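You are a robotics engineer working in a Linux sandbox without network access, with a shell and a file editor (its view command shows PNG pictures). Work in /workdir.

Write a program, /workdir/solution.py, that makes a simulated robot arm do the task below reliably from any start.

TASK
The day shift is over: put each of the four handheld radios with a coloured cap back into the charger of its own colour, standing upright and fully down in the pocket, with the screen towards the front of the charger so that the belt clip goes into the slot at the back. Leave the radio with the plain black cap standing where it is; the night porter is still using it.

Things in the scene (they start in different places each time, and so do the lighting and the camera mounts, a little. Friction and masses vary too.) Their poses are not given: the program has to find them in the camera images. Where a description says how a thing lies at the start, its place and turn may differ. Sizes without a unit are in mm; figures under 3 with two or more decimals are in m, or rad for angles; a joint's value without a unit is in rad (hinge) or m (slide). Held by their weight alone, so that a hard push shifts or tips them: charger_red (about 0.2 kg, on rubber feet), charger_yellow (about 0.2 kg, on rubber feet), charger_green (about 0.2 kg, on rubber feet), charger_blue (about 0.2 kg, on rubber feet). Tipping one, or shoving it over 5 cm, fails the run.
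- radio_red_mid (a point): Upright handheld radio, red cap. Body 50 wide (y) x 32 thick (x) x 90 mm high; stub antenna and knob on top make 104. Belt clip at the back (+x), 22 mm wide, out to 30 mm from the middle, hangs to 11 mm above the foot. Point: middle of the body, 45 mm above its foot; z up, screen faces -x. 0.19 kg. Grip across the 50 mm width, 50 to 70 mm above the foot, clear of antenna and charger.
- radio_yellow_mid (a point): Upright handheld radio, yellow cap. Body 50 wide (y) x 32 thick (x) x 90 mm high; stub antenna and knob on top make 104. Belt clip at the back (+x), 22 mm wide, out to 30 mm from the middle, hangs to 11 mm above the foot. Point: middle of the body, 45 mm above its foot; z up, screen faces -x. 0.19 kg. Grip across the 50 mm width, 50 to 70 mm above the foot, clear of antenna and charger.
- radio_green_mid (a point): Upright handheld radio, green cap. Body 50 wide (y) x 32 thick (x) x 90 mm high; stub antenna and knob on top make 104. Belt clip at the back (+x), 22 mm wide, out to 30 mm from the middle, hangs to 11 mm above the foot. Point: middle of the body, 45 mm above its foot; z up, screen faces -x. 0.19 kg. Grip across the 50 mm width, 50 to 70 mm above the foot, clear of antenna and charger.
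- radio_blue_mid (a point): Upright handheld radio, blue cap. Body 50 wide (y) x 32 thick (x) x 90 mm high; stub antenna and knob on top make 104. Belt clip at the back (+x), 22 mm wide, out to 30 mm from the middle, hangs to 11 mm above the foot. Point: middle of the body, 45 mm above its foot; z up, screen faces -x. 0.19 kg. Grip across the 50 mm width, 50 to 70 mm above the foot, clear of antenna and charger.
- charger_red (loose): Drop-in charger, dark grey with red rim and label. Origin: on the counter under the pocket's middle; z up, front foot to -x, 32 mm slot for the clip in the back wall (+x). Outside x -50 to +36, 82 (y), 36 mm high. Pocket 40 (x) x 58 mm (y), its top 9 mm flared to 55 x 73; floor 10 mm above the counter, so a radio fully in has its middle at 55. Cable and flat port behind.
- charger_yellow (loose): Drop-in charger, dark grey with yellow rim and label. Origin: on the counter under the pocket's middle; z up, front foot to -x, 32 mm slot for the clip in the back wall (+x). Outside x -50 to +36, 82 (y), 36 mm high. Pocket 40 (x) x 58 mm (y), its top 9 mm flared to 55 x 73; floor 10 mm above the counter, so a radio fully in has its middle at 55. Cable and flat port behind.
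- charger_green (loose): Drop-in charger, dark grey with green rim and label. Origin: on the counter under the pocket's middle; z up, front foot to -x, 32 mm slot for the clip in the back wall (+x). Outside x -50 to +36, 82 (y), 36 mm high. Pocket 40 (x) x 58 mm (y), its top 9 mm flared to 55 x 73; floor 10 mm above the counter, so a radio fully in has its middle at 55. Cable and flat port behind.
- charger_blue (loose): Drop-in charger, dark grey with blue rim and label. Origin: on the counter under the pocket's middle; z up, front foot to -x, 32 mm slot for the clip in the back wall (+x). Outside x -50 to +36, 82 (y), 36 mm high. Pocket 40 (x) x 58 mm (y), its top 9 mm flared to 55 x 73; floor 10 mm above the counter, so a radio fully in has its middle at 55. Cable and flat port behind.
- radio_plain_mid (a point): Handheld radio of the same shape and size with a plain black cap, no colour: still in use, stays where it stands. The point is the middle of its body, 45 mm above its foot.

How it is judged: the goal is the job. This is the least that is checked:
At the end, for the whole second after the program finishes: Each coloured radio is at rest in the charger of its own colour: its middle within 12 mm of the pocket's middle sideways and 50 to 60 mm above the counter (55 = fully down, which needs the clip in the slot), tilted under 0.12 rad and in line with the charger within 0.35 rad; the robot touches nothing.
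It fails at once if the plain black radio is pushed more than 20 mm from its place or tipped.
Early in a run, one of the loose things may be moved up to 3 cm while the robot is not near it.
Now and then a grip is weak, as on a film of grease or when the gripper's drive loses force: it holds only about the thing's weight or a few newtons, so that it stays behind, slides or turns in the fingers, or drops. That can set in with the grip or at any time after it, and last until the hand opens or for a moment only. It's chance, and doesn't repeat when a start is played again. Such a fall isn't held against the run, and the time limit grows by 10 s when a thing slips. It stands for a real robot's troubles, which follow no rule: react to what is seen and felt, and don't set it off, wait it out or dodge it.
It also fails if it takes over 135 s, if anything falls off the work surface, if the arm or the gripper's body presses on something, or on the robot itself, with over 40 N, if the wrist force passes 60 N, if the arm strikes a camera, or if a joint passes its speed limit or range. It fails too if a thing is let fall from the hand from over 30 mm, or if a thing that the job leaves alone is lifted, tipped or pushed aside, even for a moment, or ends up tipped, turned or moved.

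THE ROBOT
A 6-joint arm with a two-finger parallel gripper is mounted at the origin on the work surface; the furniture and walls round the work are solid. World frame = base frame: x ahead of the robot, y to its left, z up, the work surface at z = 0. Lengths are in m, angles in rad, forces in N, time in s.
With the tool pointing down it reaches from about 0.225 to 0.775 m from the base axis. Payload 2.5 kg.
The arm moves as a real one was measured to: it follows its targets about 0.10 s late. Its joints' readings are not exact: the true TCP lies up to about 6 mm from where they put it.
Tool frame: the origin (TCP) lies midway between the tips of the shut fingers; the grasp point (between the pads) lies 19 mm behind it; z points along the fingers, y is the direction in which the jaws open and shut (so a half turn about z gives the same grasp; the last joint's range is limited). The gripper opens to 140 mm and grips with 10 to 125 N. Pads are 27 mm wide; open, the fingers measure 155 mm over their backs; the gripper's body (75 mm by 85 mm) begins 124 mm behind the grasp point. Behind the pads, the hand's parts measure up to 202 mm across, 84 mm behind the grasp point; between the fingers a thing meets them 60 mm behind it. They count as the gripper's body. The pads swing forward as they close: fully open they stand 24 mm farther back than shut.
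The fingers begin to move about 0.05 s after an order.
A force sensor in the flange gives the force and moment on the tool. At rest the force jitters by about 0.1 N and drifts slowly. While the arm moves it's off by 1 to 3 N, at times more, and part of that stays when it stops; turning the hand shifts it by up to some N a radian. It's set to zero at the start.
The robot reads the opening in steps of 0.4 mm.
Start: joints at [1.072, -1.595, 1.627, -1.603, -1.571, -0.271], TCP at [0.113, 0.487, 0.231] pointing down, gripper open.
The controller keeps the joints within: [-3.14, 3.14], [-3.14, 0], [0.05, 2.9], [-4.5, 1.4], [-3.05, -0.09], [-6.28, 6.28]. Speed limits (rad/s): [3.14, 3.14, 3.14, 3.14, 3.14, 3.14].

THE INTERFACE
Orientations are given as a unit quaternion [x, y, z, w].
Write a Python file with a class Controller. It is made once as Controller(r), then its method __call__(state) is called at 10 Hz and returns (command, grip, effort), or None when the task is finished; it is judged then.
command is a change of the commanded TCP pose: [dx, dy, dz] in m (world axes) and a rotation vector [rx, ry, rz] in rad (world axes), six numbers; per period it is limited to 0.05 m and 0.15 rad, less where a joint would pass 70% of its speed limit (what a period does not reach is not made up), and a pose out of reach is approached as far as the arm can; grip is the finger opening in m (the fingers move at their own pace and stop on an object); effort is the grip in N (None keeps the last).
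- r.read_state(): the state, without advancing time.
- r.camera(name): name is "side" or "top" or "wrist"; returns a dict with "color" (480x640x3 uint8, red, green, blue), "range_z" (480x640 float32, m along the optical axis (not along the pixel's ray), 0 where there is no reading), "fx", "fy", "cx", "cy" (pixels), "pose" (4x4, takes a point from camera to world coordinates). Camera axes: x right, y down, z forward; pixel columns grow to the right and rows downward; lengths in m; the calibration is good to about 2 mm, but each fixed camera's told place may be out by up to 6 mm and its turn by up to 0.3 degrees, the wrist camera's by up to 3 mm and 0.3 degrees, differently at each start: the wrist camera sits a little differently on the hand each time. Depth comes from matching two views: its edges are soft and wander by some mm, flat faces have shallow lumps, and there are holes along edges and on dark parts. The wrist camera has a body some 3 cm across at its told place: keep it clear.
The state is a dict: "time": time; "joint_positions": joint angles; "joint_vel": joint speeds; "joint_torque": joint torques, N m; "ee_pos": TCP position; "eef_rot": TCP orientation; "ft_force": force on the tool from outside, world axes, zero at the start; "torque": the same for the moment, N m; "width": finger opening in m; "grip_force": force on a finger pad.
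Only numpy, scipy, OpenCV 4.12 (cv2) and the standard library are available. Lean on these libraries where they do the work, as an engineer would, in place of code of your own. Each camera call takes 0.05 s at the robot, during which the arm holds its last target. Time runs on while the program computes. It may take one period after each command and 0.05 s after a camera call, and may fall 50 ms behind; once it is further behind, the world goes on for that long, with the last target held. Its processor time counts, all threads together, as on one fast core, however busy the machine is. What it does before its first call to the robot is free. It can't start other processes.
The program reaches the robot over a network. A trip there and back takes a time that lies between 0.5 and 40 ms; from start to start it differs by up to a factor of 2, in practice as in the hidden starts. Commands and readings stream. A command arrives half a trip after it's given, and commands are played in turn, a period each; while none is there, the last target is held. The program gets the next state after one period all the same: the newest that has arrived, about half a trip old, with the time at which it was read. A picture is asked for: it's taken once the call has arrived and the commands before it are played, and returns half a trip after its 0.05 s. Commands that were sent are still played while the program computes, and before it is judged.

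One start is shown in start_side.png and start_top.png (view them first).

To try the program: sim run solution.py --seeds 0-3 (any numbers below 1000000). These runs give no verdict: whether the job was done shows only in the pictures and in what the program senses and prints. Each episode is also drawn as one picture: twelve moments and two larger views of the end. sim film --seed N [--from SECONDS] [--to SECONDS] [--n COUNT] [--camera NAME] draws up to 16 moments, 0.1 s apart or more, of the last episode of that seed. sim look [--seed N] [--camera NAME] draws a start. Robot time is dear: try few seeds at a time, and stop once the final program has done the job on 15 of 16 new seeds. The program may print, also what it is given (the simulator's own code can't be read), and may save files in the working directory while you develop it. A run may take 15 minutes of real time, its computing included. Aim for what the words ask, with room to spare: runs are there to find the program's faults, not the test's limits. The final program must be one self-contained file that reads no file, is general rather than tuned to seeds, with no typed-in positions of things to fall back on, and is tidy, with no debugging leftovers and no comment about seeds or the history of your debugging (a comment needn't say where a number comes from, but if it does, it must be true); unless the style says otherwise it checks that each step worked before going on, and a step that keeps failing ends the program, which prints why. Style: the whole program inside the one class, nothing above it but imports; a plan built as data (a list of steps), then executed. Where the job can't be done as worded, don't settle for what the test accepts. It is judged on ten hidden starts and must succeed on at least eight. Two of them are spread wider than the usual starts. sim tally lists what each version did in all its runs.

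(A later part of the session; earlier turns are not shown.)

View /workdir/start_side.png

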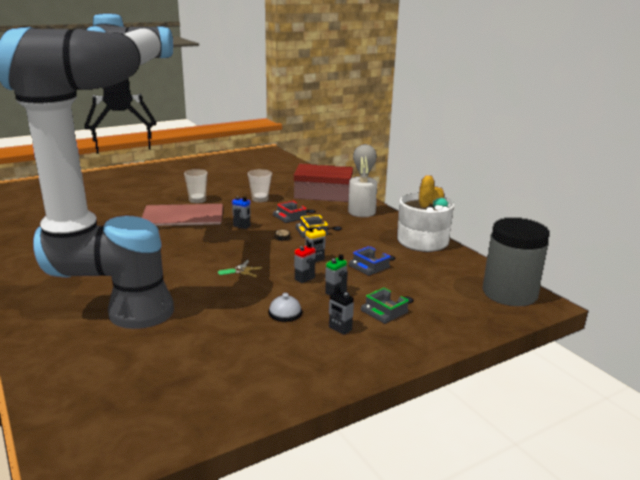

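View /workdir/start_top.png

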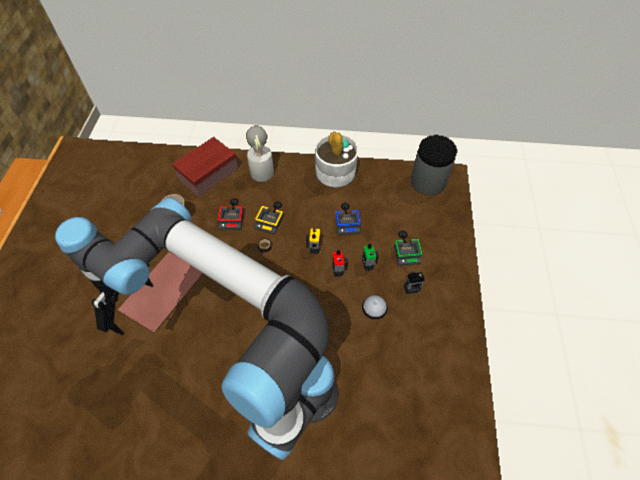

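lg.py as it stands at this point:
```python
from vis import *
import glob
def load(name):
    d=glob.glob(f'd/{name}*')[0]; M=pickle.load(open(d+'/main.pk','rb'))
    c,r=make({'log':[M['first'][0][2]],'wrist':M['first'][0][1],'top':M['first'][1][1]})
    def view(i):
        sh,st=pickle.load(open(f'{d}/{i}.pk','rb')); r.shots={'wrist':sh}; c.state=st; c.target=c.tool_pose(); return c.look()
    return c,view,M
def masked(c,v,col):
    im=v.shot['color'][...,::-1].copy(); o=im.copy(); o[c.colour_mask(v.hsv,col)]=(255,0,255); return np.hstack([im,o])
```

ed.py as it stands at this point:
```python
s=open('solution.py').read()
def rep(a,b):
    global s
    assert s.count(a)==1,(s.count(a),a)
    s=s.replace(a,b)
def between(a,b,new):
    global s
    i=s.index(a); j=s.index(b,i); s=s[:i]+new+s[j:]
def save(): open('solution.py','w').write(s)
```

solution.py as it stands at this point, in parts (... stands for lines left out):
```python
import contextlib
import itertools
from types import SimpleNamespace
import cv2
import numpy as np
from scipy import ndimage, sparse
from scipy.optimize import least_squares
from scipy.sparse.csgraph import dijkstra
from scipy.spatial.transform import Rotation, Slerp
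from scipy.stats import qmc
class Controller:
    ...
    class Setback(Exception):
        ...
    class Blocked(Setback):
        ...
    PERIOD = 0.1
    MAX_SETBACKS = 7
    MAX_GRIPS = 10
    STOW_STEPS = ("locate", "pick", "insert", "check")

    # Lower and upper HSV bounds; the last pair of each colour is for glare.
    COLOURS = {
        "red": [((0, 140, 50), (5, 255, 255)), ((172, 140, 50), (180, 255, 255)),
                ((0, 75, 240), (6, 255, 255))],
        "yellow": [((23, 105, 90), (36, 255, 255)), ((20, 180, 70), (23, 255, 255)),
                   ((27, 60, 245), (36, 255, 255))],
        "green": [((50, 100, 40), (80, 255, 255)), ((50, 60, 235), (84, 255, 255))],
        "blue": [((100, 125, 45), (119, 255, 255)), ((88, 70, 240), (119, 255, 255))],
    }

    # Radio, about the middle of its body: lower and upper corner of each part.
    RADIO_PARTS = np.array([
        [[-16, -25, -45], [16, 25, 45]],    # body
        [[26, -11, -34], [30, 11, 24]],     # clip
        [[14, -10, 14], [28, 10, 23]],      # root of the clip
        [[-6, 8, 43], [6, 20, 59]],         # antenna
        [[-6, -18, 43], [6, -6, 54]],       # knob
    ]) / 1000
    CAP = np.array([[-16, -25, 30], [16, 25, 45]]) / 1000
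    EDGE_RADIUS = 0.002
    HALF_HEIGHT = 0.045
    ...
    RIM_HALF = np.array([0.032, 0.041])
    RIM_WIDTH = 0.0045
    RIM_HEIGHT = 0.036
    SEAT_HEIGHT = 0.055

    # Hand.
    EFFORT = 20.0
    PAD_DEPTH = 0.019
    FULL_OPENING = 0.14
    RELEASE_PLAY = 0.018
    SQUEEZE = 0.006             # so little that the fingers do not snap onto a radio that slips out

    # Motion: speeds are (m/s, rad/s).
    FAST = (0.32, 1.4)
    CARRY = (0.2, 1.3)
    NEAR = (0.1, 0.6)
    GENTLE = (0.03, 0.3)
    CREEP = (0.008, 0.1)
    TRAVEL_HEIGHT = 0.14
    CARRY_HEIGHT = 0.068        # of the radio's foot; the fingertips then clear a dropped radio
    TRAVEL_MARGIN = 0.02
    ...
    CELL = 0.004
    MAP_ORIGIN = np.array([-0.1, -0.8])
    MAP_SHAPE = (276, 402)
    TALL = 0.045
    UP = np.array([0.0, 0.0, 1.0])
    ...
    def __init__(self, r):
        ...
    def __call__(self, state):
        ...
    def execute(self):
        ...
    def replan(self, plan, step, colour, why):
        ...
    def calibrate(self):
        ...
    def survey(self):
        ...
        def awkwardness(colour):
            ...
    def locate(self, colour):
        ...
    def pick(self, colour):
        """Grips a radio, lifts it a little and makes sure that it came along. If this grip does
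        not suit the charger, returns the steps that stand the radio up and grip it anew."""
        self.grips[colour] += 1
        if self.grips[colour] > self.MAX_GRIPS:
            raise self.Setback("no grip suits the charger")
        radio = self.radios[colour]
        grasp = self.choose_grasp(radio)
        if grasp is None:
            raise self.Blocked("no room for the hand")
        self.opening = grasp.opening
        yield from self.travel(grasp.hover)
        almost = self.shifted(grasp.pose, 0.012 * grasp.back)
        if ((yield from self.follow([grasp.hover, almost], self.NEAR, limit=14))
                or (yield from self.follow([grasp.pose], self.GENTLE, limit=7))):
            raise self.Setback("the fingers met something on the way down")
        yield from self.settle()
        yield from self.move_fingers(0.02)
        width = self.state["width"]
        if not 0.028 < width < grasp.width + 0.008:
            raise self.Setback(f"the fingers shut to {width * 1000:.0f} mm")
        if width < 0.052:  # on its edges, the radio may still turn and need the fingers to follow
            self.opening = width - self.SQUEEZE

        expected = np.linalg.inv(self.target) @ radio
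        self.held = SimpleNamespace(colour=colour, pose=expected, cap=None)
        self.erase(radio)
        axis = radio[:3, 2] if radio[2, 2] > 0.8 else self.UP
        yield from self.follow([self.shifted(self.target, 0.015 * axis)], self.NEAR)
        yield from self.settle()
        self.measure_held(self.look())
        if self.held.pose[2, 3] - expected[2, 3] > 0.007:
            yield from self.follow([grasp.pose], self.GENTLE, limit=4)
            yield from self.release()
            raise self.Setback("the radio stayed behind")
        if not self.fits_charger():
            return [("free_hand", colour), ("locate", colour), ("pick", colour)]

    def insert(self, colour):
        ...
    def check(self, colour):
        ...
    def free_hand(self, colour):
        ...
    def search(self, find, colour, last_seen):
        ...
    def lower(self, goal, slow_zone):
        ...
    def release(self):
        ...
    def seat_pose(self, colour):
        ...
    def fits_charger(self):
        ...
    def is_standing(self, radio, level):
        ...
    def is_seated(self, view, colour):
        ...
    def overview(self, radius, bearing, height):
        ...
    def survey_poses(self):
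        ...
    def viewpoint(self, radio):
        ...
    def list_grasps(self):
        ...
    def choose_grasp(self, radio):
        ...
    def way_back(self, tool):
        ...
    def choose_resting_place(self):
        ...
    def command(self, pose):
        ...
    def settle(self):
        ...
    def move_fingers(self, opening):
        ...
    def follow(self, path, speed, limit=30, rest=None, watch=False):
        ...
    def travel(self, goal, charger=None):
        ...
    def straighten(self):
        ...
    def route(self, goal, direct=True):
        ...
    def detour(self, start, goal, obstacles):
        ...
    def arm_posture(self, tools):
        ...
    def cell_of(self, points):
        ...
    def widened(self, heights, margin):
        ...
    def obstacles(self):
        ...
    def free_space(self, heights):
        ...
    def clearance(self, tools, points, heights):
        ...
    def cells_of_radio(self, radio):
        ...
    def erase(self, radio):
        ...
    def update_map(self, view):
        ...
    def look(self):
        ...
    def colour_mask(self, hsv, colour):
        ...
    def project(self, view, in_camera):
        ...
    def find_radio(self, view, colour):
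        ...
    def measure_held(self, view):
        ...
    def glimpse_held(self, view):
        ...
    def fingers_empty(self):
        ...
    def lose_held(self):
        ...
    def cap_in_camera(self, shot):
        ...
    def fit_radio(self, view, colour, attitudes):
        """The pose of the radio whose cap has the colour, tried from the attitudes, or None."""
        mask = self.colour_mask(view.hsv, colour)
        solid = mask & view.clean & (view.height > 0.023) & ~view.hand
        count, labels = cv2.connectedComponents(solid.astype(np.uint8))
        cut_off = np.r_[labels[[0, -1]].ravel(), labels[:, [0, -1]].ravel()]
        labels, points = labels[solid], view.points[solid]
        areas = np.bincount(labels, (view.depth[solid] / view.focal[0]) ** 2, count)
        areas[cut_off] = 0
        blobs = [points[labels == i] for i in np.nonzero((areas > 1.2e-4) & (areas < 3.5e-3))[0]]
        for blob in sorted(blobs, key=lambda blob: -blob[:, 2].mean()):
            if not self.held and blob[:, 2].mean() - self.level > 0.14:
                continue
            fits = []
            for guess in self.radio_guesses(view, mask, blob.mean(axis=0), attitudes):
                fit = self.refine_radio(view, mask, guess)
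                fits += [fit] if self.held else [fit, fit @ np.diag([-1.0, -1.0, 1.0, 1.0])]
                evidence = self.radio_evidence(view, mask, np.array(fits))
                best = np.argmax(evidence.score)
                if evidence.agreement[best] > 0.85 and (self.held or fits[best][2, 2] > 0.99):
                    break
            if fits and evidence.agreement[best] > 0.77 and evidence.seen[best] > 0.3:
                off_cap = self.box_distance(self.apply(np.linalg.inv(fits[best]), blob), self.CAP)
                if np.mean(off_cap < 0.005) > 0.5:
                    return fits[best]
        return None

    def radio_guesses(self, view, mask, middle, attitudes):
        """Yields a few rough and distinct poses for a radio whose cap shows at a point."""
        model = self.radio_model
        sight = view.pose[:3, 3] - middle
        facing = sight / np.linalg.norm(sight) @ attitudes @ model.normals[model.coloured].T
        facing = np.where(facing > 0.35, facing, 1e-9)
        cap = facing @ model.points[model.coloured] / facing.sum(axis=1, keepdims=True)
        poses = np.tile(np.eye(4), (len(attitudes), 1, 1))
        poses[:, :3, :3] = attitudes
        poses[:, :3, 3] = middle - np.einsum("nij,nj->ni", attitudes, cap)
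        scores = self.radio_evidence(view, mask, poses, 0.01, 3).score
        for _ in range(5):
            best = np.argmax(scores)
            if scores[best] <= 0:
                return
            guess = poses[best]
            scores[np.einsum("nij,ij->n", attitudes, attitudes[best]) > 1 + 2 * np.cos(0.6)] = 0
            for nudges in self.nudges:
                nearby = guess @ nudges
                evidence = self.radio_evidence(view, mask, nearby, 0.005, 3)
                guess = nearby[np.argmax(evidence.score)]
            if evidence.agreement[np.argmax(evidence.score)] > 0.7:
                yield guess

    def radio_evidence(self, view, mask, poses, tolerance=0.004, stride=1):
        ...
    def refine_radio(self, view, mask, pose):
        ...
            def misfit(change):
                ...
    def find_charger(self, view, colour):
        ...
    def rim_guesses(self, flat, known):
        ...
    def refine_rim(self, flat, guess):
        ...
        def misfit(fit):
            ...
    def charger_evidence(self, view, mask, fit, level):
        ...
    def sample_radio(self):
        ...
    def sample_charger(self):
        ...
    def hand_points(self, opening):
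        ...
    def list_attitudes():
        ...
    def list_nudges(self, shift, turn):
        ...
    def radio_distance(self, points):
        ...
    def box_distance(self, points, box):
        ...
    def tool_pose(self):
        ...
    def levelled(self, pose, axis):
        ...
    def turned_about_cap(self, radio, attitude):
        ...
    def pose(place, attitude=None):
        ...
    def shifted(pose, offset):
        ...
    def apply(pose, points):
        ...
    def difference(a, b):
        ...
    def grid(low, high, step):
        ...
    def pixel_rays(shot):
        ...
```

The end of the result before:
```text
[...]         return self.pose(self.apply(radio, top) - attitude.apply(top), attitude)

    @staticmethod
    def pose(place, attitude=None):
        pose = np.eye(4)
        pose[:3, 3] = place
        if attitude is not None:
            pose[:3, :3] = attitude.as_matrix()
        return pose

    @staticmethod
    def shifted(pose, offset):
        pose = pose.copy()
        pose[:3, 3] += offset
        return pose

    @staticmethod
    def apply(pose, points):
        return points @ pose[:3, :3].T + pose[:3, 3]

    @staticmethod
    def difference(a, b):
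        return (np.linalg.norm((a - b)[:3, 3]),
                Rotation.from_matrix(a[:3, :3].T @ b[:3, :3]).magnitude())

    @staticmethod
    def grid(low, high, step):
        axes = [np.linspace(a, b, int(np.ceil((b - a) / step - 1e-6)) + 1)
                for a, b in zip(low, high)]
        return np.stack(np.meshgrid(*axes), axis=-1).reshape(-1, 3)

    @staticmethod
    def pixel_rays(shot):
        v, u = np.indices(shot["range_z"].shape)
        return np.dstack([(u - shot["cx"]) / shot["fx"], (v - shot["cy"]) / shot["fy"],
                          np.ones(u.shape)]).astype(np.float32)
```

```bash
cd /workdir; cat > col.py <<'E'
from lg import *
import re,sys
names=['r15261','r15275','r15268','r15284','r16301','r16325']
gains={'base':(1,1,1),'dark':(.5,.5,.5),'bright':(1.35,1.35,1.35),'warm':(1.12,1,.8),'cool':(.85,1,1.2),'greenish':(.92,1.1,.92)}
for g,k in gains.items():
  tot=0; miss=[]
  for n in names:
    c,view,M=load(n); d=glob.glob(f'd/{n}*')[0]
    def vw(i):
        sh,st=pickle.load(open(f'{d}/{i}.pk','rb')); sh=dict(sh,color=np.clip(sh['color']*np.array(k),0,255).astype('u1')); c.r.shots={'wrist':sh}; c.state=st; return c.look()
    for i in range(4):
        v=vw(i)
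        for col in c.COLOURS:
            if col not in c.chargers: c.find_charger(v,col)
            if col not in c.radios: c.find_radio(v,col)
    miss+=[(n,'survey',w,col) for w,D in (('r',c.radios),('c',c.chargers)) for col in c.COLOURS if col not in D]; tot+=8
    i=-1
    for line in open(d+'/ev.txt'):
        m=re.search(r'look (\d+)',line)
        if m: i=int(m.group(1))
        m=re.search(r'   (radio|charger) (\w+) \[([^\]]*)\]',line)
        if m and i>3:
            v=vw(i); w,col=m.group(1,2); ref=np.array(m.group(3).split(),float)/1000; tot+=1
            ok=(c.find_radio if w=='radio' else c.find_charger)(v,col)
            if not ok: miss.append((n,i,w,col))
            elif np.linalg.norm((c.radios if w=='radio' else c.chargers)[col][:3,3]-ref)>.003: miss.append((n,i,w,col,'off'))
  print(g,tot,miss,flush=True)
E
export OMP_NUM_THREADS=1 OPENBLAS_NUM_THREADS=1; python3 col.py
```

```text
base 185 []
dark 185 [('r15261', 4, 'radio', 'green'), ('r15261', 12, 'charger', 'blue'), ('r15261', 18, 'charger', 'yellow'), ('r15261', 19, 'charger', 'yellow'), ('r15261', 21, 'charger', 'yellow'), ('r15261', 25, 'charger', 'red'), ('r15261', 28, 'charger', 'red'), ('r15268', 6, 'charger', 'red'), ('r15268', 7, 'charger', 'red'), ('r15268', 9, 'charger', 'red'), ('r15268', 12, 'charger', 'blue'), ('r15268', 13, 'charger', 'blue'), ('r15268', 15, 'radio', 'blue'), ('r15268', 15, 'charger', 'blue'), ('r15268', 19, 'charger', 'yellow'), ('r16301', 4, 'radio', 'yellow'), ('r16301', 14, 'charger', 'yellow'), ('r16301', 17, 'radio', 'blue'), ('r16301', 26, 'charger', 'blue'), ('r16301', 27, 'charger', 'blue'), ('r16301', 29, 'radio', 'blue'), ('r16301', 29, 'charger', 'blue'), ('r16301', 36, 'radio', 'red'), ('r16301', 38, 'charger', 'red'), ('r16301', 39, 'charger', 'red'), ('r16301', 41, 'charger', 'red')]
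bright 185 [('r15261', 6, 'charger', 'green'), ('r15261', 7, 'charger', 'green'), ('r15261', 9, 'charger', 'green'), ('r15261', 12, 'charger', 'blue'), ('r15261', 18, 'charger', 'yellow'), ('r15261', 19, 'charger', 'yellow'), ('r15261', 21, 'charger', 'yellow'), ('r15261', 25, 'charger', 'red'), ('r15261', 28, 'charger', 'red'), ('r15268', 12, 'charger', 'blue'), ('r15268', 18, 'charger', 'yellow'), ('r15268', 19, 'charger', 'yellow'), ('r15268', 24, 'charger', 'green'), ('r15268', 25, 'charger', 'green'), ('r15268', 27, 'charger', 'green'), ('r16301', 4, 'radio', 'yellow'), ('r16301', 14, 'charger', 'yellow'), ('r16301', 27, 'charger', 'blue'), ('r16301', 30, 'radio', 'green'), ('r16301', 32, 'charger', 'green'), ('r16301', 33, 'charger', 'green'), ('r16301', 35, 'charger', 'green'), ('r16301', 38, 'charger', 'red'), ('r16301', 39, 'charger', 'red')]
warm 185 [('r15261', 12, 'charger', 'blue'), ('r15261', 25, 'charger', 'red'), ('r15261', 28, 'charger', 'red'), ('r15275', 25, 'charger', 'blue'), ('r15268', 'survey', 'c', 'blue'), ('r15268', 6, 'charger', 'red'), ('r15268', 12, 'charger', 'blue'), ('r15268', 13, 'charger', 'blue'), ('r15268', 15, 'radio', 'blue'), ('r15268', 15, 'charger', 'blue'), ('r15284', 18, 'radio', 'blue'), ('r15284', 20, 'charger', 'blue'), ('r15284', 21, 'charger', 'blue'), ('r15284', 23, 'charger', 'blue'), ('r16301', 'survey', 'c', 'blue'), ('r16301', 17, 'radio', 'blue'), ('r16301', 19, 'radio', 'blue'), ('r16301', 20, 'radio', 'blue'), ('r16301', 26, 'charger', 'blue'), ('r16301', 27, 'charger', 'blue'), ('r16301', 29, 'radio', 'blue'), ('r16301', 29, 'charger', 'blue')]
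cool 185 [('r15261', 'survey', 'r', 'yellow'), ('r15261', 'survey', 'c', 'red'), ('r15261', 'survey', 'c', 'yellow'), ('r15261', 6, 'charger', 'green'), ('r15261', 9, 'charger', 'green'), ('r15261', 18, 'charger', 'yellow'), ('r15261', 19, 'charger', 'yellow'), ('r15261', 21, 'charger', 'yellow'), ('r15261', 25, 'charger', 'red'), ('r15261', 26, 'charger', 'red'), ('r15261', 28, 'charger', 'red'), ('r15275', 'survey', 'c', 'yellow'), ('r15275', 6, 'charger', 'yellow'), ('r15275', 7, 'charger', 'yellow'), ('r15275', 9, 'radio', 'yellow'), ('r15275', 9, 'charger', 'yellow'), ('r15275', 19, 'charger', 'red'), ('r15268', 'survey', 'r', 'yellow'), ('r15268', 'survey', 'c', 'yellow'), ('r15268', 6, 'charger', 'red'), ('r15268', 7, 'charger', 'red'), ('r15268', 9, 'charger', 'red'), ('r15268', 16, 'radio', 'yellow'), ('r15268', 18, 'charger', 'yellow'), ('r15268', 19, 'charger', 'yellow'), ('r15268', 21, 'radio', 'yellow'), ('r15268', 21, 'charger', 'yellow'), ('r15268', 24, 'charger', 'green'), ('r15268', 25, 'charger', 'green'), ('r15284', 'survey', 'r', 'yellow'), ('r15284', 'survey', 'c', 'yellow'), ('r15284', 6, 'charger', 'red'), ('r15284', 24, 'radio', 'yellow'), ('r15284', 26, 'charger', 'yellow'), ('r15284', 27, 'charger', 'yellow'), ('r15284', 29, 'radio', 'yellow'), ('r15284', 29, 'charger', 'yellow'), ('r16301', 'survey', 'c', 'yellow'), ('r16301', 4, 'radio', 'yellow'), ('r16301', 6, 'radio', 'yellow'), ('r16301', 11, 'radio', 'yellow'), ('r16301', 13, 'charger', 'yellow'), ('r16301', 14, 'charger', 'yellow'), ('r16301', 16, 'radio', 'yellow'), ('r16301', 16, 'charger', 'yellow'), ('r16301', 20, 'radio', 'blue'), ('r16301', 30, 'radio', 'green'), ('r16301', 32, 'charger', 'green'), ('r16301', 33, 'charger', 'green'), ('r16301', 36, 'radio', 'red'), ('r16301', 38, 'charger', 'red'), ('r16301', 39, 'charger', 'red'), ('r16301', 41, 'charger', 'red'), ('r16325', 'survey', 'r', 'yellow'), ('r16325', 'survey', 'c', 'yellow'), ('r16325', 18, 'radio', 'yellow'), ('r16325',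 20, 'radio', 'yellow'), ('r16325', 21, 'radio', 'yellow'), ('r16325', 25, 'radio', 'yellow'), ('r16325', 31, 'charger', 'yellow'), ('r16325', 32, 'charger', 'yellow'), ('r16325', 34, 'radio', 'yellow'), ('r16325', 34, 'charger', 'yellow')]
greenish 185 [('r15261', 'survey', 'c', 'red'), ('r15261', 12, 'charger', 'blue'), ('r15261', 25, 'charger', 'red'), ('r15261', 26, 'charger', 'red'), ('r15261', 28, 'charger', 'red'), ('r15275', 24, 'charger', 'blue'), ('r15275', 25, 'charger', 'blue'), ('r15268', 'survey', 'c', 'blue'), ('r15268', 6, 'charger', 'red'), ('r15268', 7, 'charger', 'red'), ('r15268', 9, 'charger', 'red'), ('r15268', 12, 'charger', 'blue'), ('r15268', 13, 'charger', 'blue'), ('r15268', 15, 'radio', 'blue'), ('r15268', 15, 'charger', 'blue'), ('r15284', 18, 'radio', 'blue'), ('r15284', 20, 'charger', 'blue'), ('r15284', 21, 'charger', 'blue'), ('r15284', 23, 'charger', 'blue'), ('r16301', 'survey', 'c', 'blue'), ('r16301', 6, 'radio', 'yellow', 'off'), ('r16301', 13, 'charger', 'yellow'), ('r16301', 17, 'radio', 'blue'), ('r16301', 19, 'radio', 'blue'), ('r16301', 20, 'radio', 'blue'), ('r16301', 26, 'charger', 'blue'), ('r16301', 27, 'charger', 'blue'), ('r16301', 29, 'radio', 'blue'), ('r16301', 29, 'charger', 'blue'), ('r16301', 38, 'charger', 'red'), ('r16301', 39, 'charger', 'red'), ('r16301', 41, 'charger', 'red'), ('r16325', 25, 'radio', 'yellow', 'off')]
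```

```bash
cd /workdir; cat > col2.py <<'E'
from lg import *
import re
rows={k:[] for k in solution.Controller.COLOURS}; ims=[]
for d in sorted(glob.glob('d/r*')):
    n=d[2:]; c,view,M=load(n); i=-1
    for line in open(d+'/ev.txt'):
        m=re.search(r'look (\d+)',line)
        if m: i=int(m.group(1))
        m=re.search(r'   (charger) (\w+) \[([^\]]*)\] ypr \[([^\]]*)\]',line)
        if m:
            v=view(i); col=m.group(2); T=c.pose(np.array(m.group(3).split(),float)/1000,R.from_euler('z',float(m.group(4).split()[0]),degrees=True))
            mod=c.charger_model; dd,px,sh=c.project(v,c.apply(np.linalg.inv(v.pose)@T,mod.points)); ok=sh&(v.nearest[px]>dd-.012)&mod.coloured
            h=v.hsv[px][ok].astype(int); h[h[:,0]>160,0]-=180
            rows[col].append((np.median(h[:,1]),*np.percentile(h[:,0],[10,90]),np.percentile(h[:,1],10),np.percentile(h[:,2],10),c.colour_mask(v.hsv,col)[px][ok].mean(),n,i))
for col,r in rows.items():
    r.sort(); print(col,len(r)); [print('  ',x) for x in r[:4]]
    a=np.array([x[:6] for x in r]); print('   min',a.min(0),'max',a.max(0))
    c,view,M=load(r[0][6]); ims.append(view(r[0][7]).shot['color'][...,::-1])
cv2.imwrite('m.png',np.vstack([np.hstack(ims[:2]),np.hstack(ims[2:])]))
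E
export OMP_NUM_THREADS=1 OPENBLAS_NUM_THREADS=1; python3 col2.py | sed 's/np.float64//g'
```

View /workdir/m.png

```text
red 80
   ((118.5), (0.0), (2.0), (106.6), (218.9), (1.0), 'r15261_1485', 25)
   ((138.0), (0.0), (1.0), (113.0), (252.0), (1.0), 'r16301_1868', 38)
   ((139.5), (0.0), (1.0), (123.8), (251.0), (0.9666666666666667), 'r16301_1868', 41)
   ((142.0), (0.0), (1.0), (96.0), (253.0), (1.0), 'r16301_1868', 39)
   min [118.5      0.       1.      96.     151.       0.9667] max [207.5   1.    2.  196.  255.    1. ]
yellow 75
   ((99.0), (24.0), (30.0), (84.1), (241.1), (0.9615384615384616), 'r15261_1485', 18)
   ((113.0), (28.0), (30.0), (103.0), (255.0), (1.0), 'r16301_1868', 13)
   ((115.0), (28.0), (30.0), (104.9), (255.0), (1.0), 'r15268_1492', 18)
   ((122.0), (29.0), (30.0), (107.0), (255.0), (1.0), 'r16301_1868', 16)
   min [ 99.      21.      28.      81.1    164.       0.9333] max [194.5  30.   30.  178.  255.    1. ]
green 81
   ((114.0), (66.0), (75.0), (100.0), (151.0), (0.9607843137254902), 'r15261_1485', 6)
   ((114.0), (66.0), (76.1), (93.7), (149.8), (1.0), 'r15017_1311', 6)
   ((133.0), (67.0), (76.0), (108.0), (225.0), (1.0), 'r15268_1492', 24)
   ((133.5), (67.0), (75.1), (116.6), (208.9), (0.96), 'r16301_1868', 32)
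   min [114.      63.9     66.      93.7     96.       0.9394] max [193.   69.   76.1 185.  255.    1. ]
blue 72
   ((124.0), (95.0), (112.0), (100.8), (211.9), (1.0), 'r15261_1485', 12)
   ((132.0), (94.0), (109.0), (110.0), (254.0), (0.9607843137254902), 'r15268_1492', 12)
   ((133.5), (94.0), (111.0), (118.3), (245.0), (1.0), 'r15268_1492', 15)
   ((136.0), (92.6), (111.0), (110.2), (252.0), (1.0), 'r16301_1868', 26)
   min [124.      92.6    102.      95.7    114.       0.9608] max [220. 112. 113. 215. 255.   1.]
```

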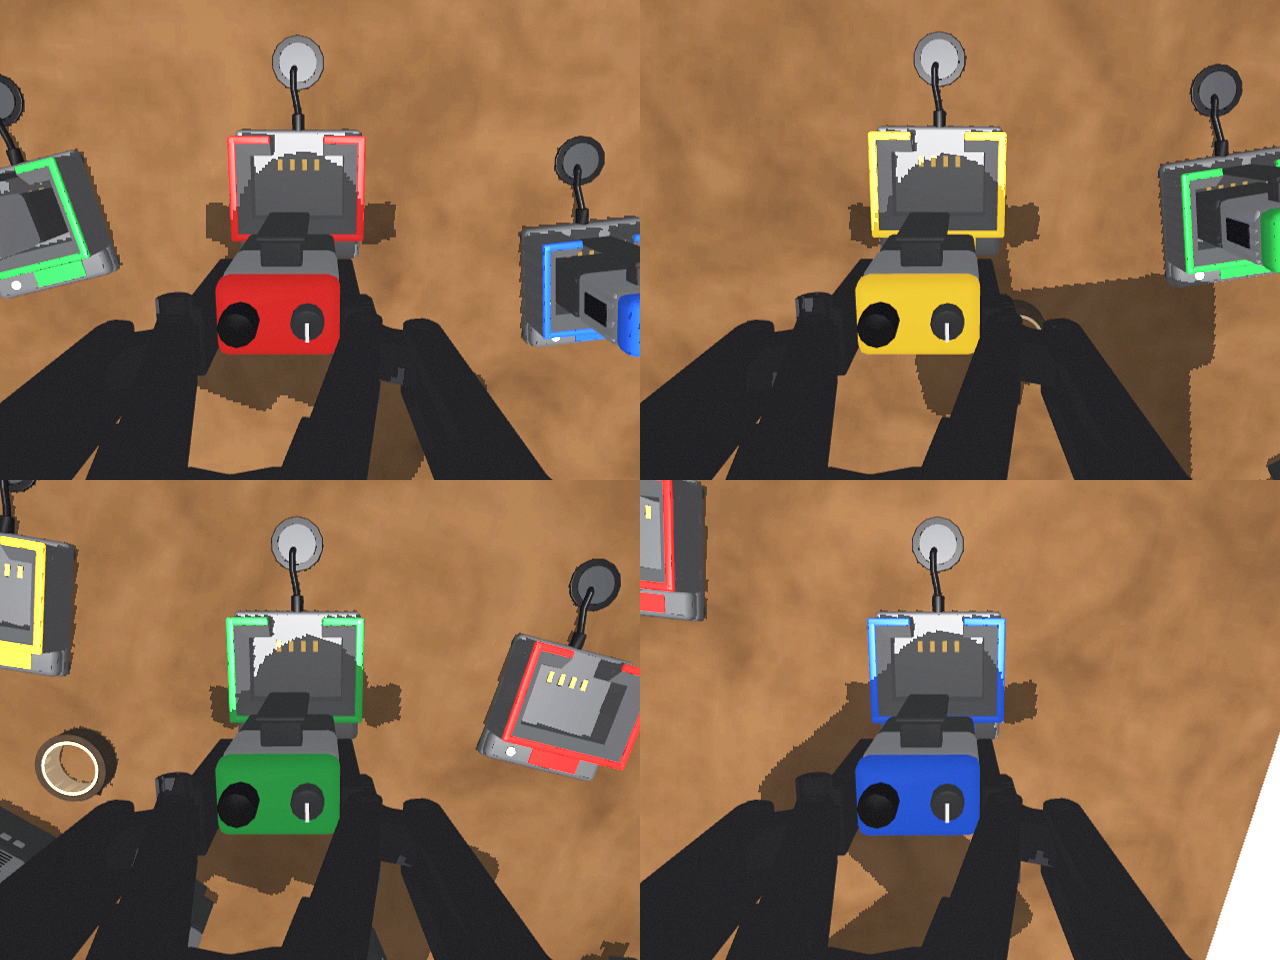

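```bash
cd /workdir; python3 - <<'E'
from ed import rep,between,save
rep("((0, 75, 240), (6, 255, 255))","((0, 60, 215), (6, 255, 255))")
rep("((27, 60, 245), (36, 255, 255))","((24, 52, 235), (36, 255, 255))")
rep("((50, 60, 235), (84, 255, 255))","((50, 50, 215), (85, 255, 255))")
rep("((88, 70, 240), (119, 255, 255))","((86, 58, 220), (119, 255, 255))")
rep("""        if width < 0.052:  # on its edges, the radio may still turn and need the fingers to follow
""","""        # A radio gripped on its edges may still turn, and then the fingers have to follow it.
        if width < 0.052:
""")
rep("    SQUEEZE = 0.006             # so little that the fingers do not snap onto a radio that slips out\n","    SQUEEZE = 0.006             # small, so the fingers do not snap onto a radio that slips out\n")
save()
E
export OMP_NUM_THREADS=1 OPENBLAS_NUM_THREADS=1; sed -i "s/^for g,k in gains.items():/for g,k in list(gains.items())[:1]:/" col.py; python3 col.py; awk 'length>100' solution.py; sim run solution.py --seeds 100-107
```

```text
base 185 []
seed 100: ran (64.28 s, 0.61 s of it while the program computed)
  peaks (forces smoothed over 0.04 s; joint_speed as a share of its limit): {'wrist_N': 16.52, 'joint_speed': 0.45}
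  printed:
    25.5 s, pick blue: the radio in the hand cannot be made out
    62.9 s: all four radios are in their chargers
seed 101: ran (69.52 s, 0.26 s of it while the program computed)
  peaks (forces smoothed over 0.04 s; joint_speed as a share of its limit): {'wrist_N': 8.23, 'joint_speed': 0.45}
  printed:
    27.0 s, pick green: the radio stayed behind
    68.1 s: all four radios are in their chargers
seed 102: ran (61.23 s, 0.28 s of it while the program computed)
  peaks (forces smoothed over 0.04 s; joint_speed as a share of its limit): {'wrist_N': 10.63, 'joint_speed': 0.48}
  printed:
    59.9 s: all four radios are in their chargers
seed 103: ran (64.84 s, 0.62 s of it while the program computed)
  peaks (forces smoothed over 0.04 s; joint_speed as a share of its limit): {'wrist_N': 9.94, 'joint_speed': 0.48}
  printed:
    25.0 s, pick blue: the radio stayed behind
    63.4 s: all four radios are in their chargers
seed 104: ran (64.63 s, 0.49 s of it while the program computed)
  peaks (forces smoothed over 0.04 s; joint_speed as a share of its limit): {'wrist_N': 9.47, 'joint_speed': 0.44}
  printed:
    63.2 s: all four radios are in their chargers
seed 105: ran (65.45 s, 0.13 s of it while the program computed)
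  peaks (forces smoothed over 0.04 s; joint_speed as a share of its limit): {'wrist_N': 11.84, 'joint_speed': 0.48}
  printed:
    64.1 s: all four radios are in their chargers
seed 106: ran (67.0 s, 0.37 s of it while the program computed)
  peaks (forces smoothed over 0.04 s; joint_speed as a share of its limit): {'wrist_N': 8.73, 'joint_speed': 0.48}
  printed:
    65.6 s: all four radios are in their chargers
seed 107: ran (63.51 s, 0.25 s of it while the program computed)
  peaks (forces smoothed over 0.04 s; joint_speed as a share of its limit): {'wrist_N': 7.88, 'joint_speed': 0.47}
  printed:
    62.1 s: all four radios are in their chargers
seed 100 drawn, picture: /workdir/pics/film_32_100.png
seed 101 drawn, picture: /workdir/pics/film_32_101.png
seed 102 drawn, picture: /workdir/pics/film_32_102.png
seed 103 drawn, picture: /workdir/pics/film_32_103.png
seed 104 drawn, picture: /workdir/pics/film_32_104.png
seed 105 drawn, picture: /workdir/pics/film_32_105.png
seed 106 drawn, picture: /workdir/pics/film_32_106.png
seed 107 drawn, picture: /workdir/pics/film_32_107.png
8 run
```

```bash
cd /workdir; sim film --seed 100 --from 23.8 --to 27 --n 12 --camera wrist; cat > sheet.py <<'E'
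import cv2,numpy as np,sys,glob
rows=[]
for s in sys.argv[1:]:
    im=cv2.imread(sorted(glob.glob(f'pics/film_*_{s}.png'))[-1])
    z=lambda a:cv2.resize(a[60:200,90:290],(500,350),interpolation=cv2.INTER_CUBIC)
    r=np.hstack([z(im[:225,:300]),z(im[450:675,900:]),cv2.resize(im[745:1005,740:1110],(500,350),interpolation=cv2.INTER_CUBIC)])
    r=np.clip(r*1.4,0,255).astype('u1'); cv2.putText(r,s,(5,25),0,.8,(0,255,255),2); rows.append(r)
cv2.imwrite(f'sheet_{sys.argv[1]}.png',np.vstack(rows))
E
python3 sheet.py 100 101 102 103; python3 sheet.py 104 105 106 107; ls -t pics | head -2
```

View /workdir/sheet_100.png

View /workdir/sheet_104.png

```text
picture: /workdir/pics/part_0_100.png
part_0_100.png
film_32_107.png
```

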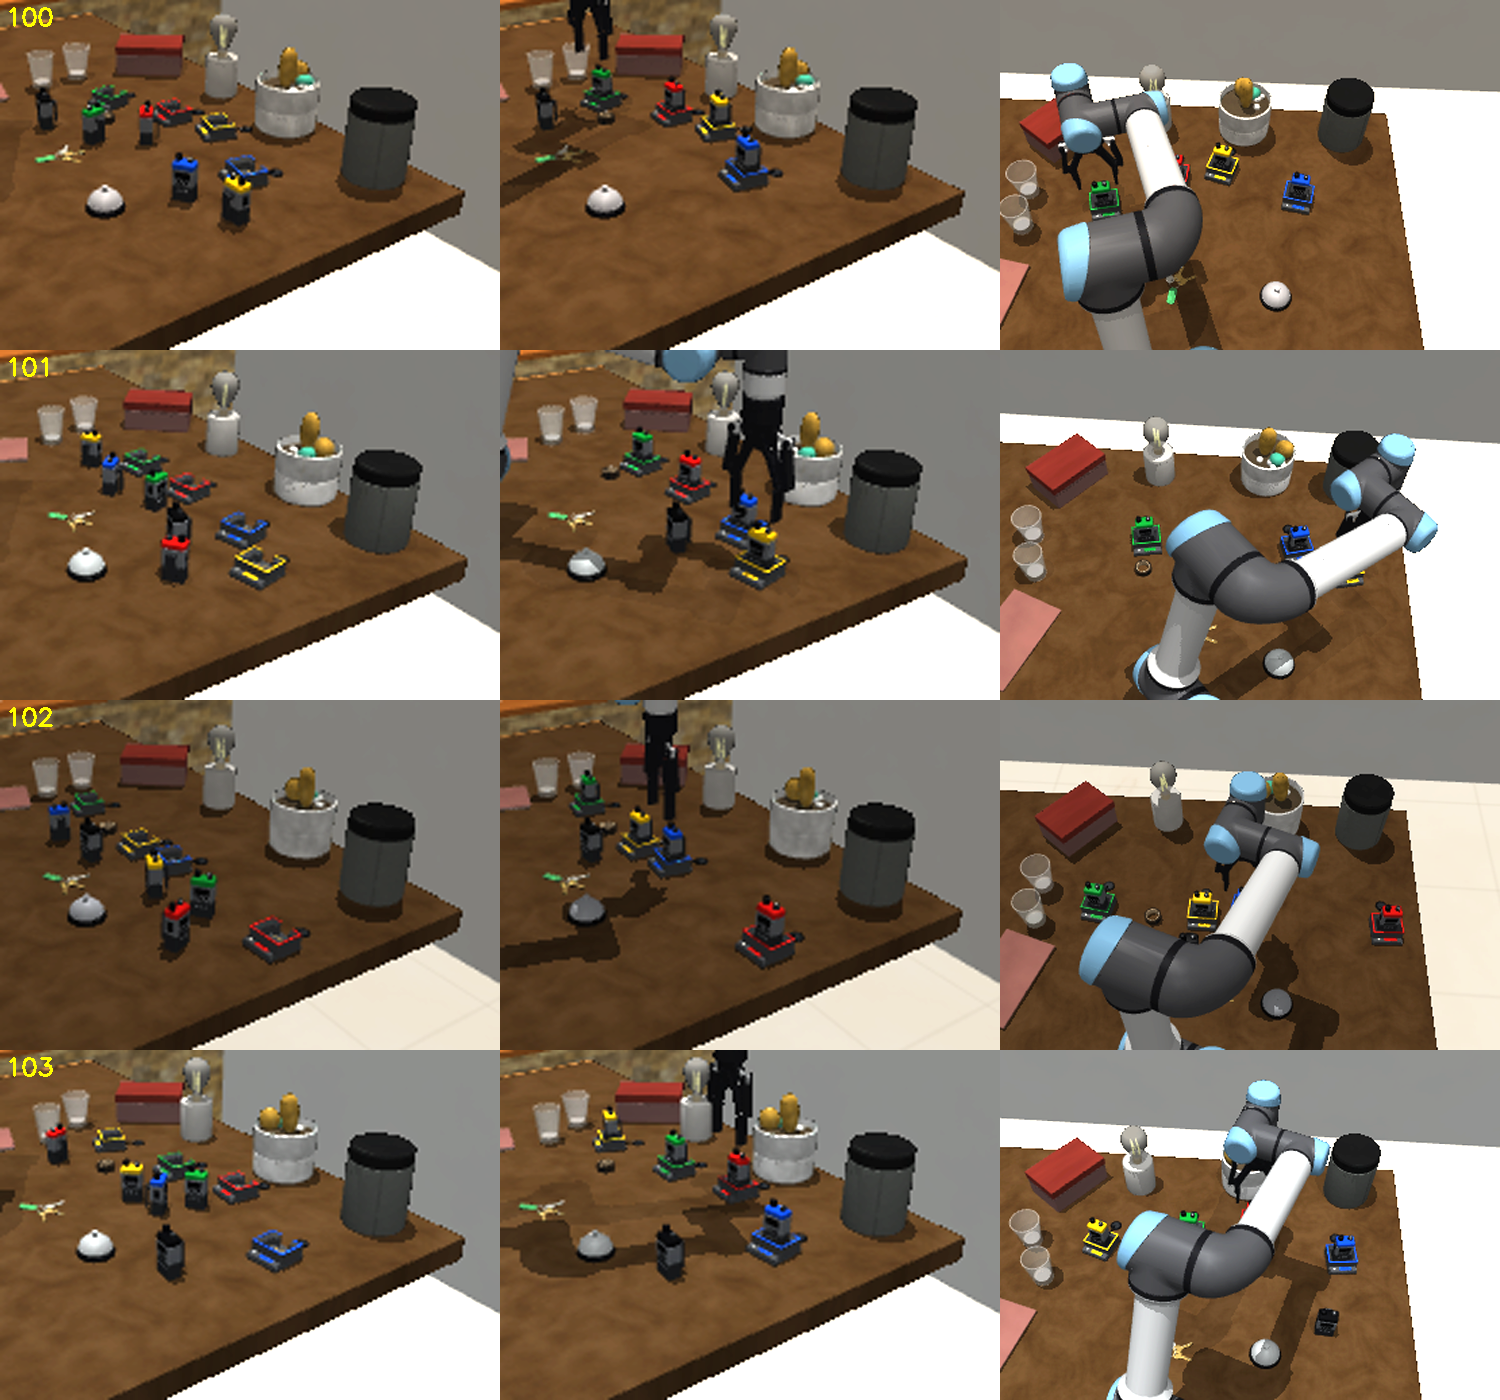

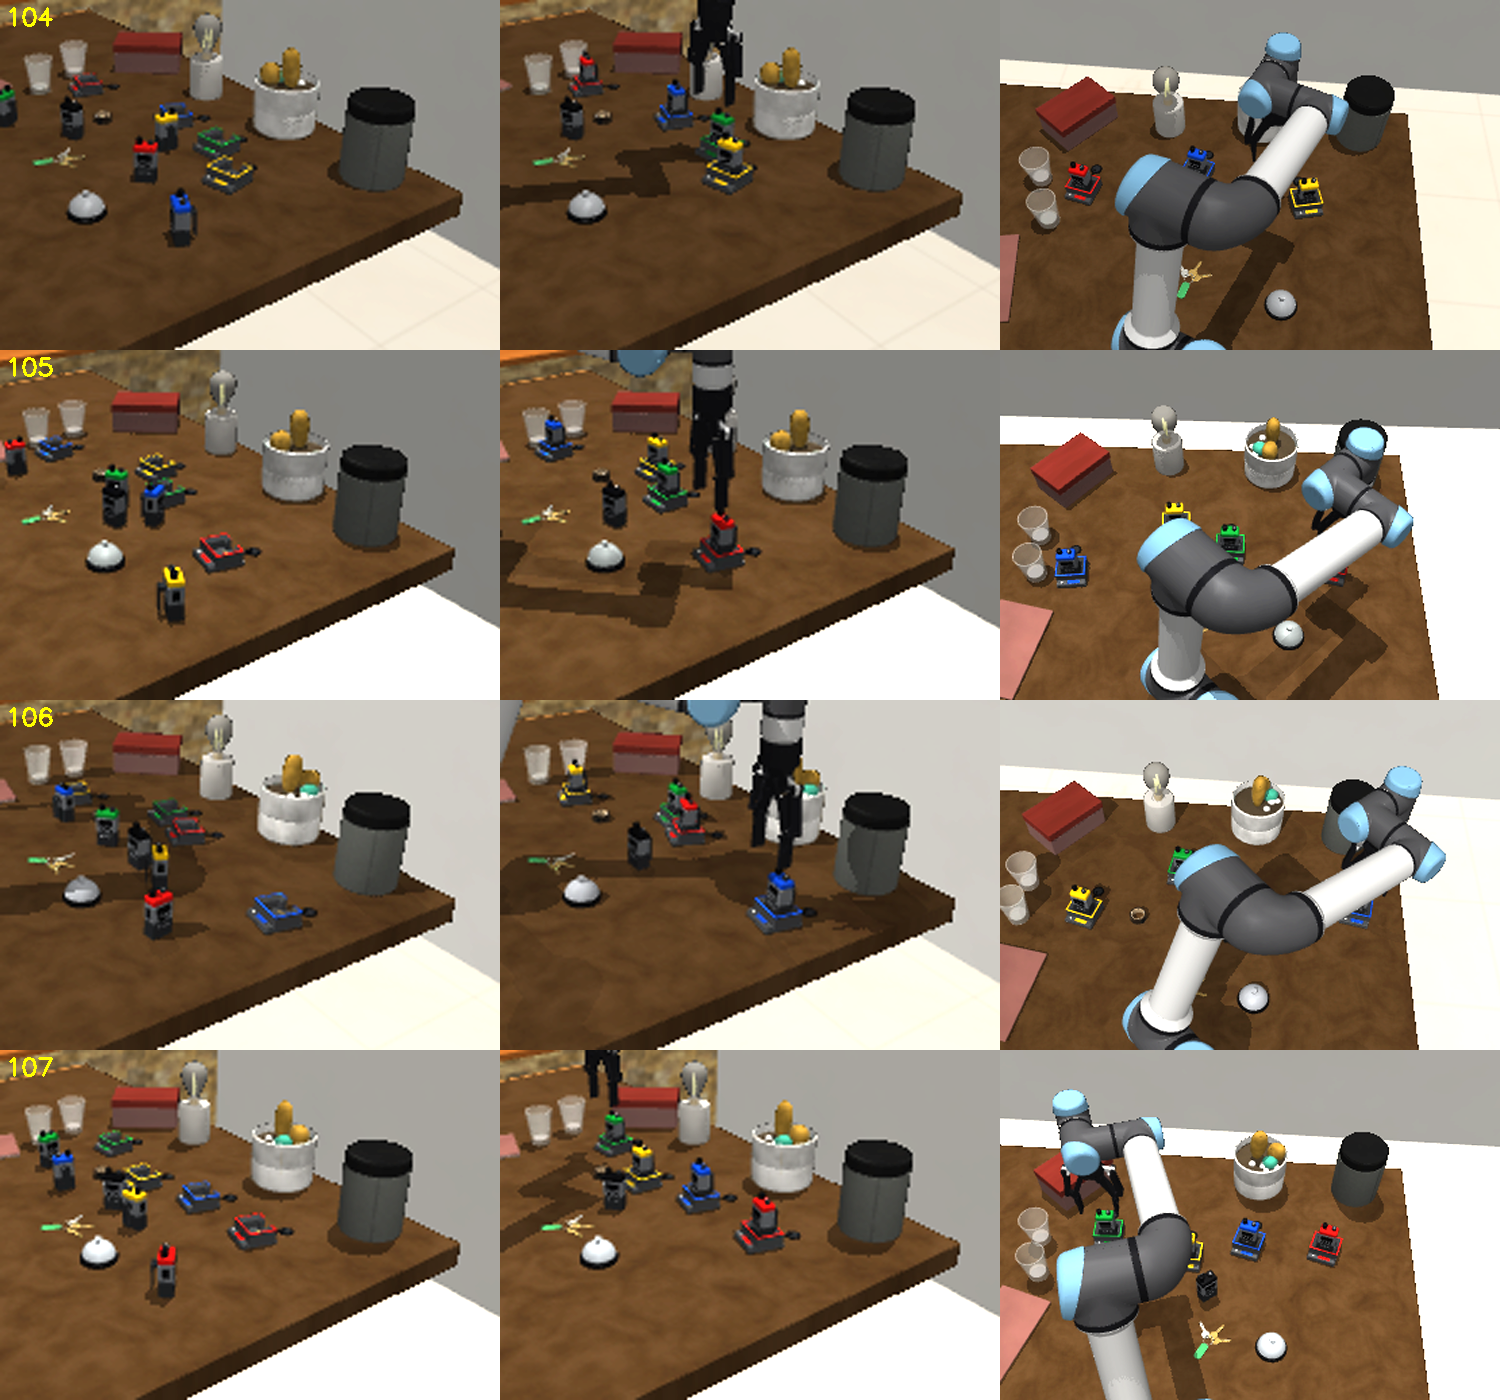

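View /workdir/pics/part_0_100.png

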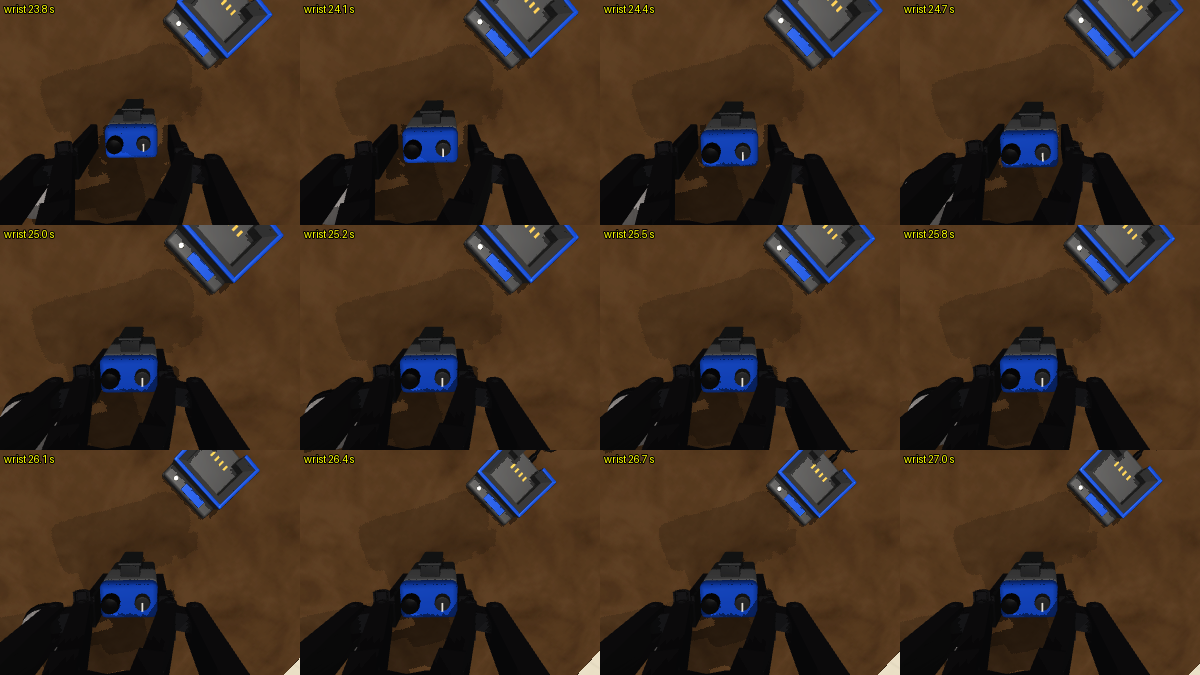

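```bash
cd /workdir; cat > hf.py <<'E'
from lg import *
import re,warnings; warnings.simplefilter('ignore')
res=[]; fails=[]
for d in sorted(glob.glob('d/r*')):
    n=d[2:]; c,view,M=load(n); i=-1; col=None
    for line in open(d+'/ev.txt'):
        m=re.search(r'look (\d+)',line)
        if m: i=int(m.group(1))
        m=re.search(r'\d pick (\w+)',line)
        if m: col=m.group(1)
        m=re.search(r'held \[([^\]]*)\] ypr \[([^\]]*)\]',line)
        if m:
            P=c.pose(np.array(m.group(1).split(),float)/1000,R.from_euler('ZYX',np.array(m.group(2).split(),float),degrees=True))
            c.held=NS(colour=col,pose=P,cap=None); c.opening=.02; v=view(i)
            try:
                c.measure_held(v); e=c.radio_evidence(v,c.colour_mask(v.hsv,col),(v.tool@c.held.pose)[None]); res.append((e.agreement[0],e.seen[0],*(np.array(c.difference(P,c.held.pose))*[1000,57.3])))
            except c.Setback as w: fails.append((n,i,col,str(w),fmt(P)))
print(len(res),np.percentile(res,[0,1,5,50,95,99,100],axis=0)); [print(f) for f in fails]
E
export OMP_NUM_THREADS=1 OPENBLAS_NUM_THREADS=1; python3 hf.py
```

```text
447 [[ 0.788   0.5285  0.0064  0.    ]
 [ 0.8069  0.5829  0.0093  0.    ]
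 [ 0.8351  0.6583  0.0211  0.    ]
 [ 0.8963  0.8559  0.0493  0.    ]
 [ 0.9464  0.893   0.1944  0.    ]
 [ 0.9679  0.9055  4.1808 19.2166]
 [ 0.9907  0.9096  4.4811 22.5632]]
```

```bash
cd /workdir; python3 - <<'E'
from ed import rep,between,save
rep("""            if fits and evidence.agreement[best] > 0.77 and evidence.seen[best] > 0.3:
""","""            needed = 0.62 if self.held else 0.74  # fingers hide and blur a held radio's edges
            if fits and evidence.agreement[best] > needed and evidence.seen[best] > 0.3:
""")
rep("if evidence.agreement[np.argmax(evidence.score)] > 0.7:","if evidence.agreement[np.argmax(evidence.score)] > 0.62:")
save()
s=open('hf.py').read().replace("            except c.Setback","                if res[-1][3]>2 or res[-1][2]>1.5: print(n,i,fmt(P),'->',fmt(c.held.pose))\n            except c.Setback");open('hf.py','w').write(s)
E
export OMP_NUM_THREADS=1 OPENBLAS_NUM_THREADS=1; python3 hf.py & python3 col.py & python3 syn.py | tail -4 &
cat > fp.py <<'E'
from lg import *
import re
# any radio found in any logged empty-hand view must lie near a place where that radio was logged
bad=0;tot=0
for d in sorted(glob.glob('d/r*'))[3:13]:
    n=d[2:]; c,view,M=load(n); t=open(d+'/ev.txt').read()
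    for i in [int(m.group(1)) for m in re.finditer(r'look (\d+).*grip 0.0',t)][:22]:
        v=view(i)
        for col in c.COLOURS:
            known=np.array([m.group(1).split() for m in re.finditer(r'radio '+col+r' \[([^\]]*)\]',t)],float)/1000
            if c.find_radio(v,col):
                tot+=1
                if np.linalg.norm(known-c.radios[col][:3,3],axis=1).min()>.012: bad+=1; print(n,i,col,fmt(c.radios[col]))
print('fp',bad,tot)
E
python3 fp.py; wait
```

```text
base 185 []
r15450_1583 6 [ 8.7  2.2 49.2] ypr [  0.   0. 180.] -> [ 8.4  1.8 49.2] ypr [  10.6   -0.5 -179.6]
r15450_1583 7 [ 9.1  1.1 49.2] ypr [  0.   0. 180.] -> [ 8.4  0.9 49.2] ypr [ 10.4  -0.9 180. ]
r15450_1583 16 [-25.3  -0.1  26.9] ypr [   0.    37.1 -180. ] -> [-25.3  -0.6  26.9] ypr [ -8.9  36.9 175.3]
r15450_1583 31 [-2.9  2.7 48.4] ypr [  0.   0. 180.] -> [-3.8  0.8 48.4] ypr [ -22.4   -0.2 -177.3]
r15450_1583 32 [-2.4  2.5 48.5] ypr [  0.   0. 180.] -> [-3.6  0.7 48.5] ypr [ -21.6   -0.6 -177.2]
r15450_1583 33 [-2.6  2.5 48.5] ypr [  0.   0. 180.] -> [-3.7  0.3 48.4] ypr [ -22.3   -0.3 -176.8]
r15450_1583 34 [-2.   2.  48.4] ypr [  0.   0. 180.] -> [-2.3  0.1 48.4] ypr [ -19.6    0.6 -177.5]
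r15450_1583 35 [-1.4  1.5 48.6] ypr [  0.   0. 180.] -> [-1.9 -1.  48.5] ypr [ -19.6    1.1 -176.6]
r15450_1583 36 [-1.1  0.6 48.5] ypr [  0.   0. 180.] -> [-2.7 -0.9 48.5] ypr [ -18.4   -0.7 -177.1]
r15537_1584 22 [-17.3   7.3  51. ] ypr [  0.   0. 180.] -> [-17.4   3.2  50.8] ypr [ -10.8    0.8 -174.9]
r15537_1584 23 [-17.4   7.8  51. ] ypr [  0.   0. 180.] -> [-17.4   3.3  50.8] ypr [ -10.9    1.  -174.4]
r16033_1754 6 [14.8  0.3 26.5] ypr [  0.   0. 180.] -> [14.8  4.6 26.3] ypr [  4.9   0.4 174.6]
r16033_1754 7 [15.3  0.1 26.8] ypr [  0.   0. 180.] -> [14.9  4.6 26.6] ypr [  7.1   0.2 174.3]
r16033_1754 8 [15.4  0.2 26.7] ypr [  0.   0. 180.] -> [14.8  4.4 26.5] ypr [  7.3  -0.1 174.5]
r16033_1754 9 [15.2  0.  26.7] ypr [  0.   0. 180.] -> [14.4  4.2 26.5] ypr [  6.3  -0.4 174.6]
r16033_1754 13 [ 8.5 -6.6 62.5] ypr [   0.   -36.1 -180. ] -> [ 8.7 -3.3 62.5] ypr [  -7.7  -36.1 -179.7]
447 [[ 0.7989  0.5285  0.0064  0.    ]
 [ 0.8107  0.5829  0.0093  0.    ]
 [ 0.8351  0.6583  0.0211  0.    ]
 [ 0.8963  0.8559  0.0493  0.    ]
 [ 0.9464  0.893   0.2062  0.    ]
 [ 0.9679  0.9055  4.1808 19.2166]
 [ 0.9907  0.9096  4.4811 22.5632]]
r15450_1583 16 green [ 488.5 -347.8   65.8] ypr [ -1.5 -36.6  -4.8]
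r16033_1754 13 green [415.7 272.2  43.4] ypr [32.3 36.1  0.5]
r16033_1754 28 blue [ 437.8 -135.2   32.2] ypr [-24.7  61.7 100.7]
r16055_1757 21 yellow [657.1 284.7  18.5] ypr [ -5.4  -2.1 -89.3]
r16055_1757 37 red [ 686.  -253.4   40. ] ypr [145.2  41.5 159.1]
r16059_1758 27 yellow [724.4 104.8  43. ] ypr [133.2  38.5 156.8]
fp 6 259
50 [625.8 -61.3  39. ] ypr [-11.    3.4 -63.8]
bad 13 2 [9 9] [ 49.  91. 174.]
bad 83 0 [0.007 3.05 ] [-139.   90.   90.]
2 0.2142023461083333 0.3204482279999965 [0.0009 0.0193]
```

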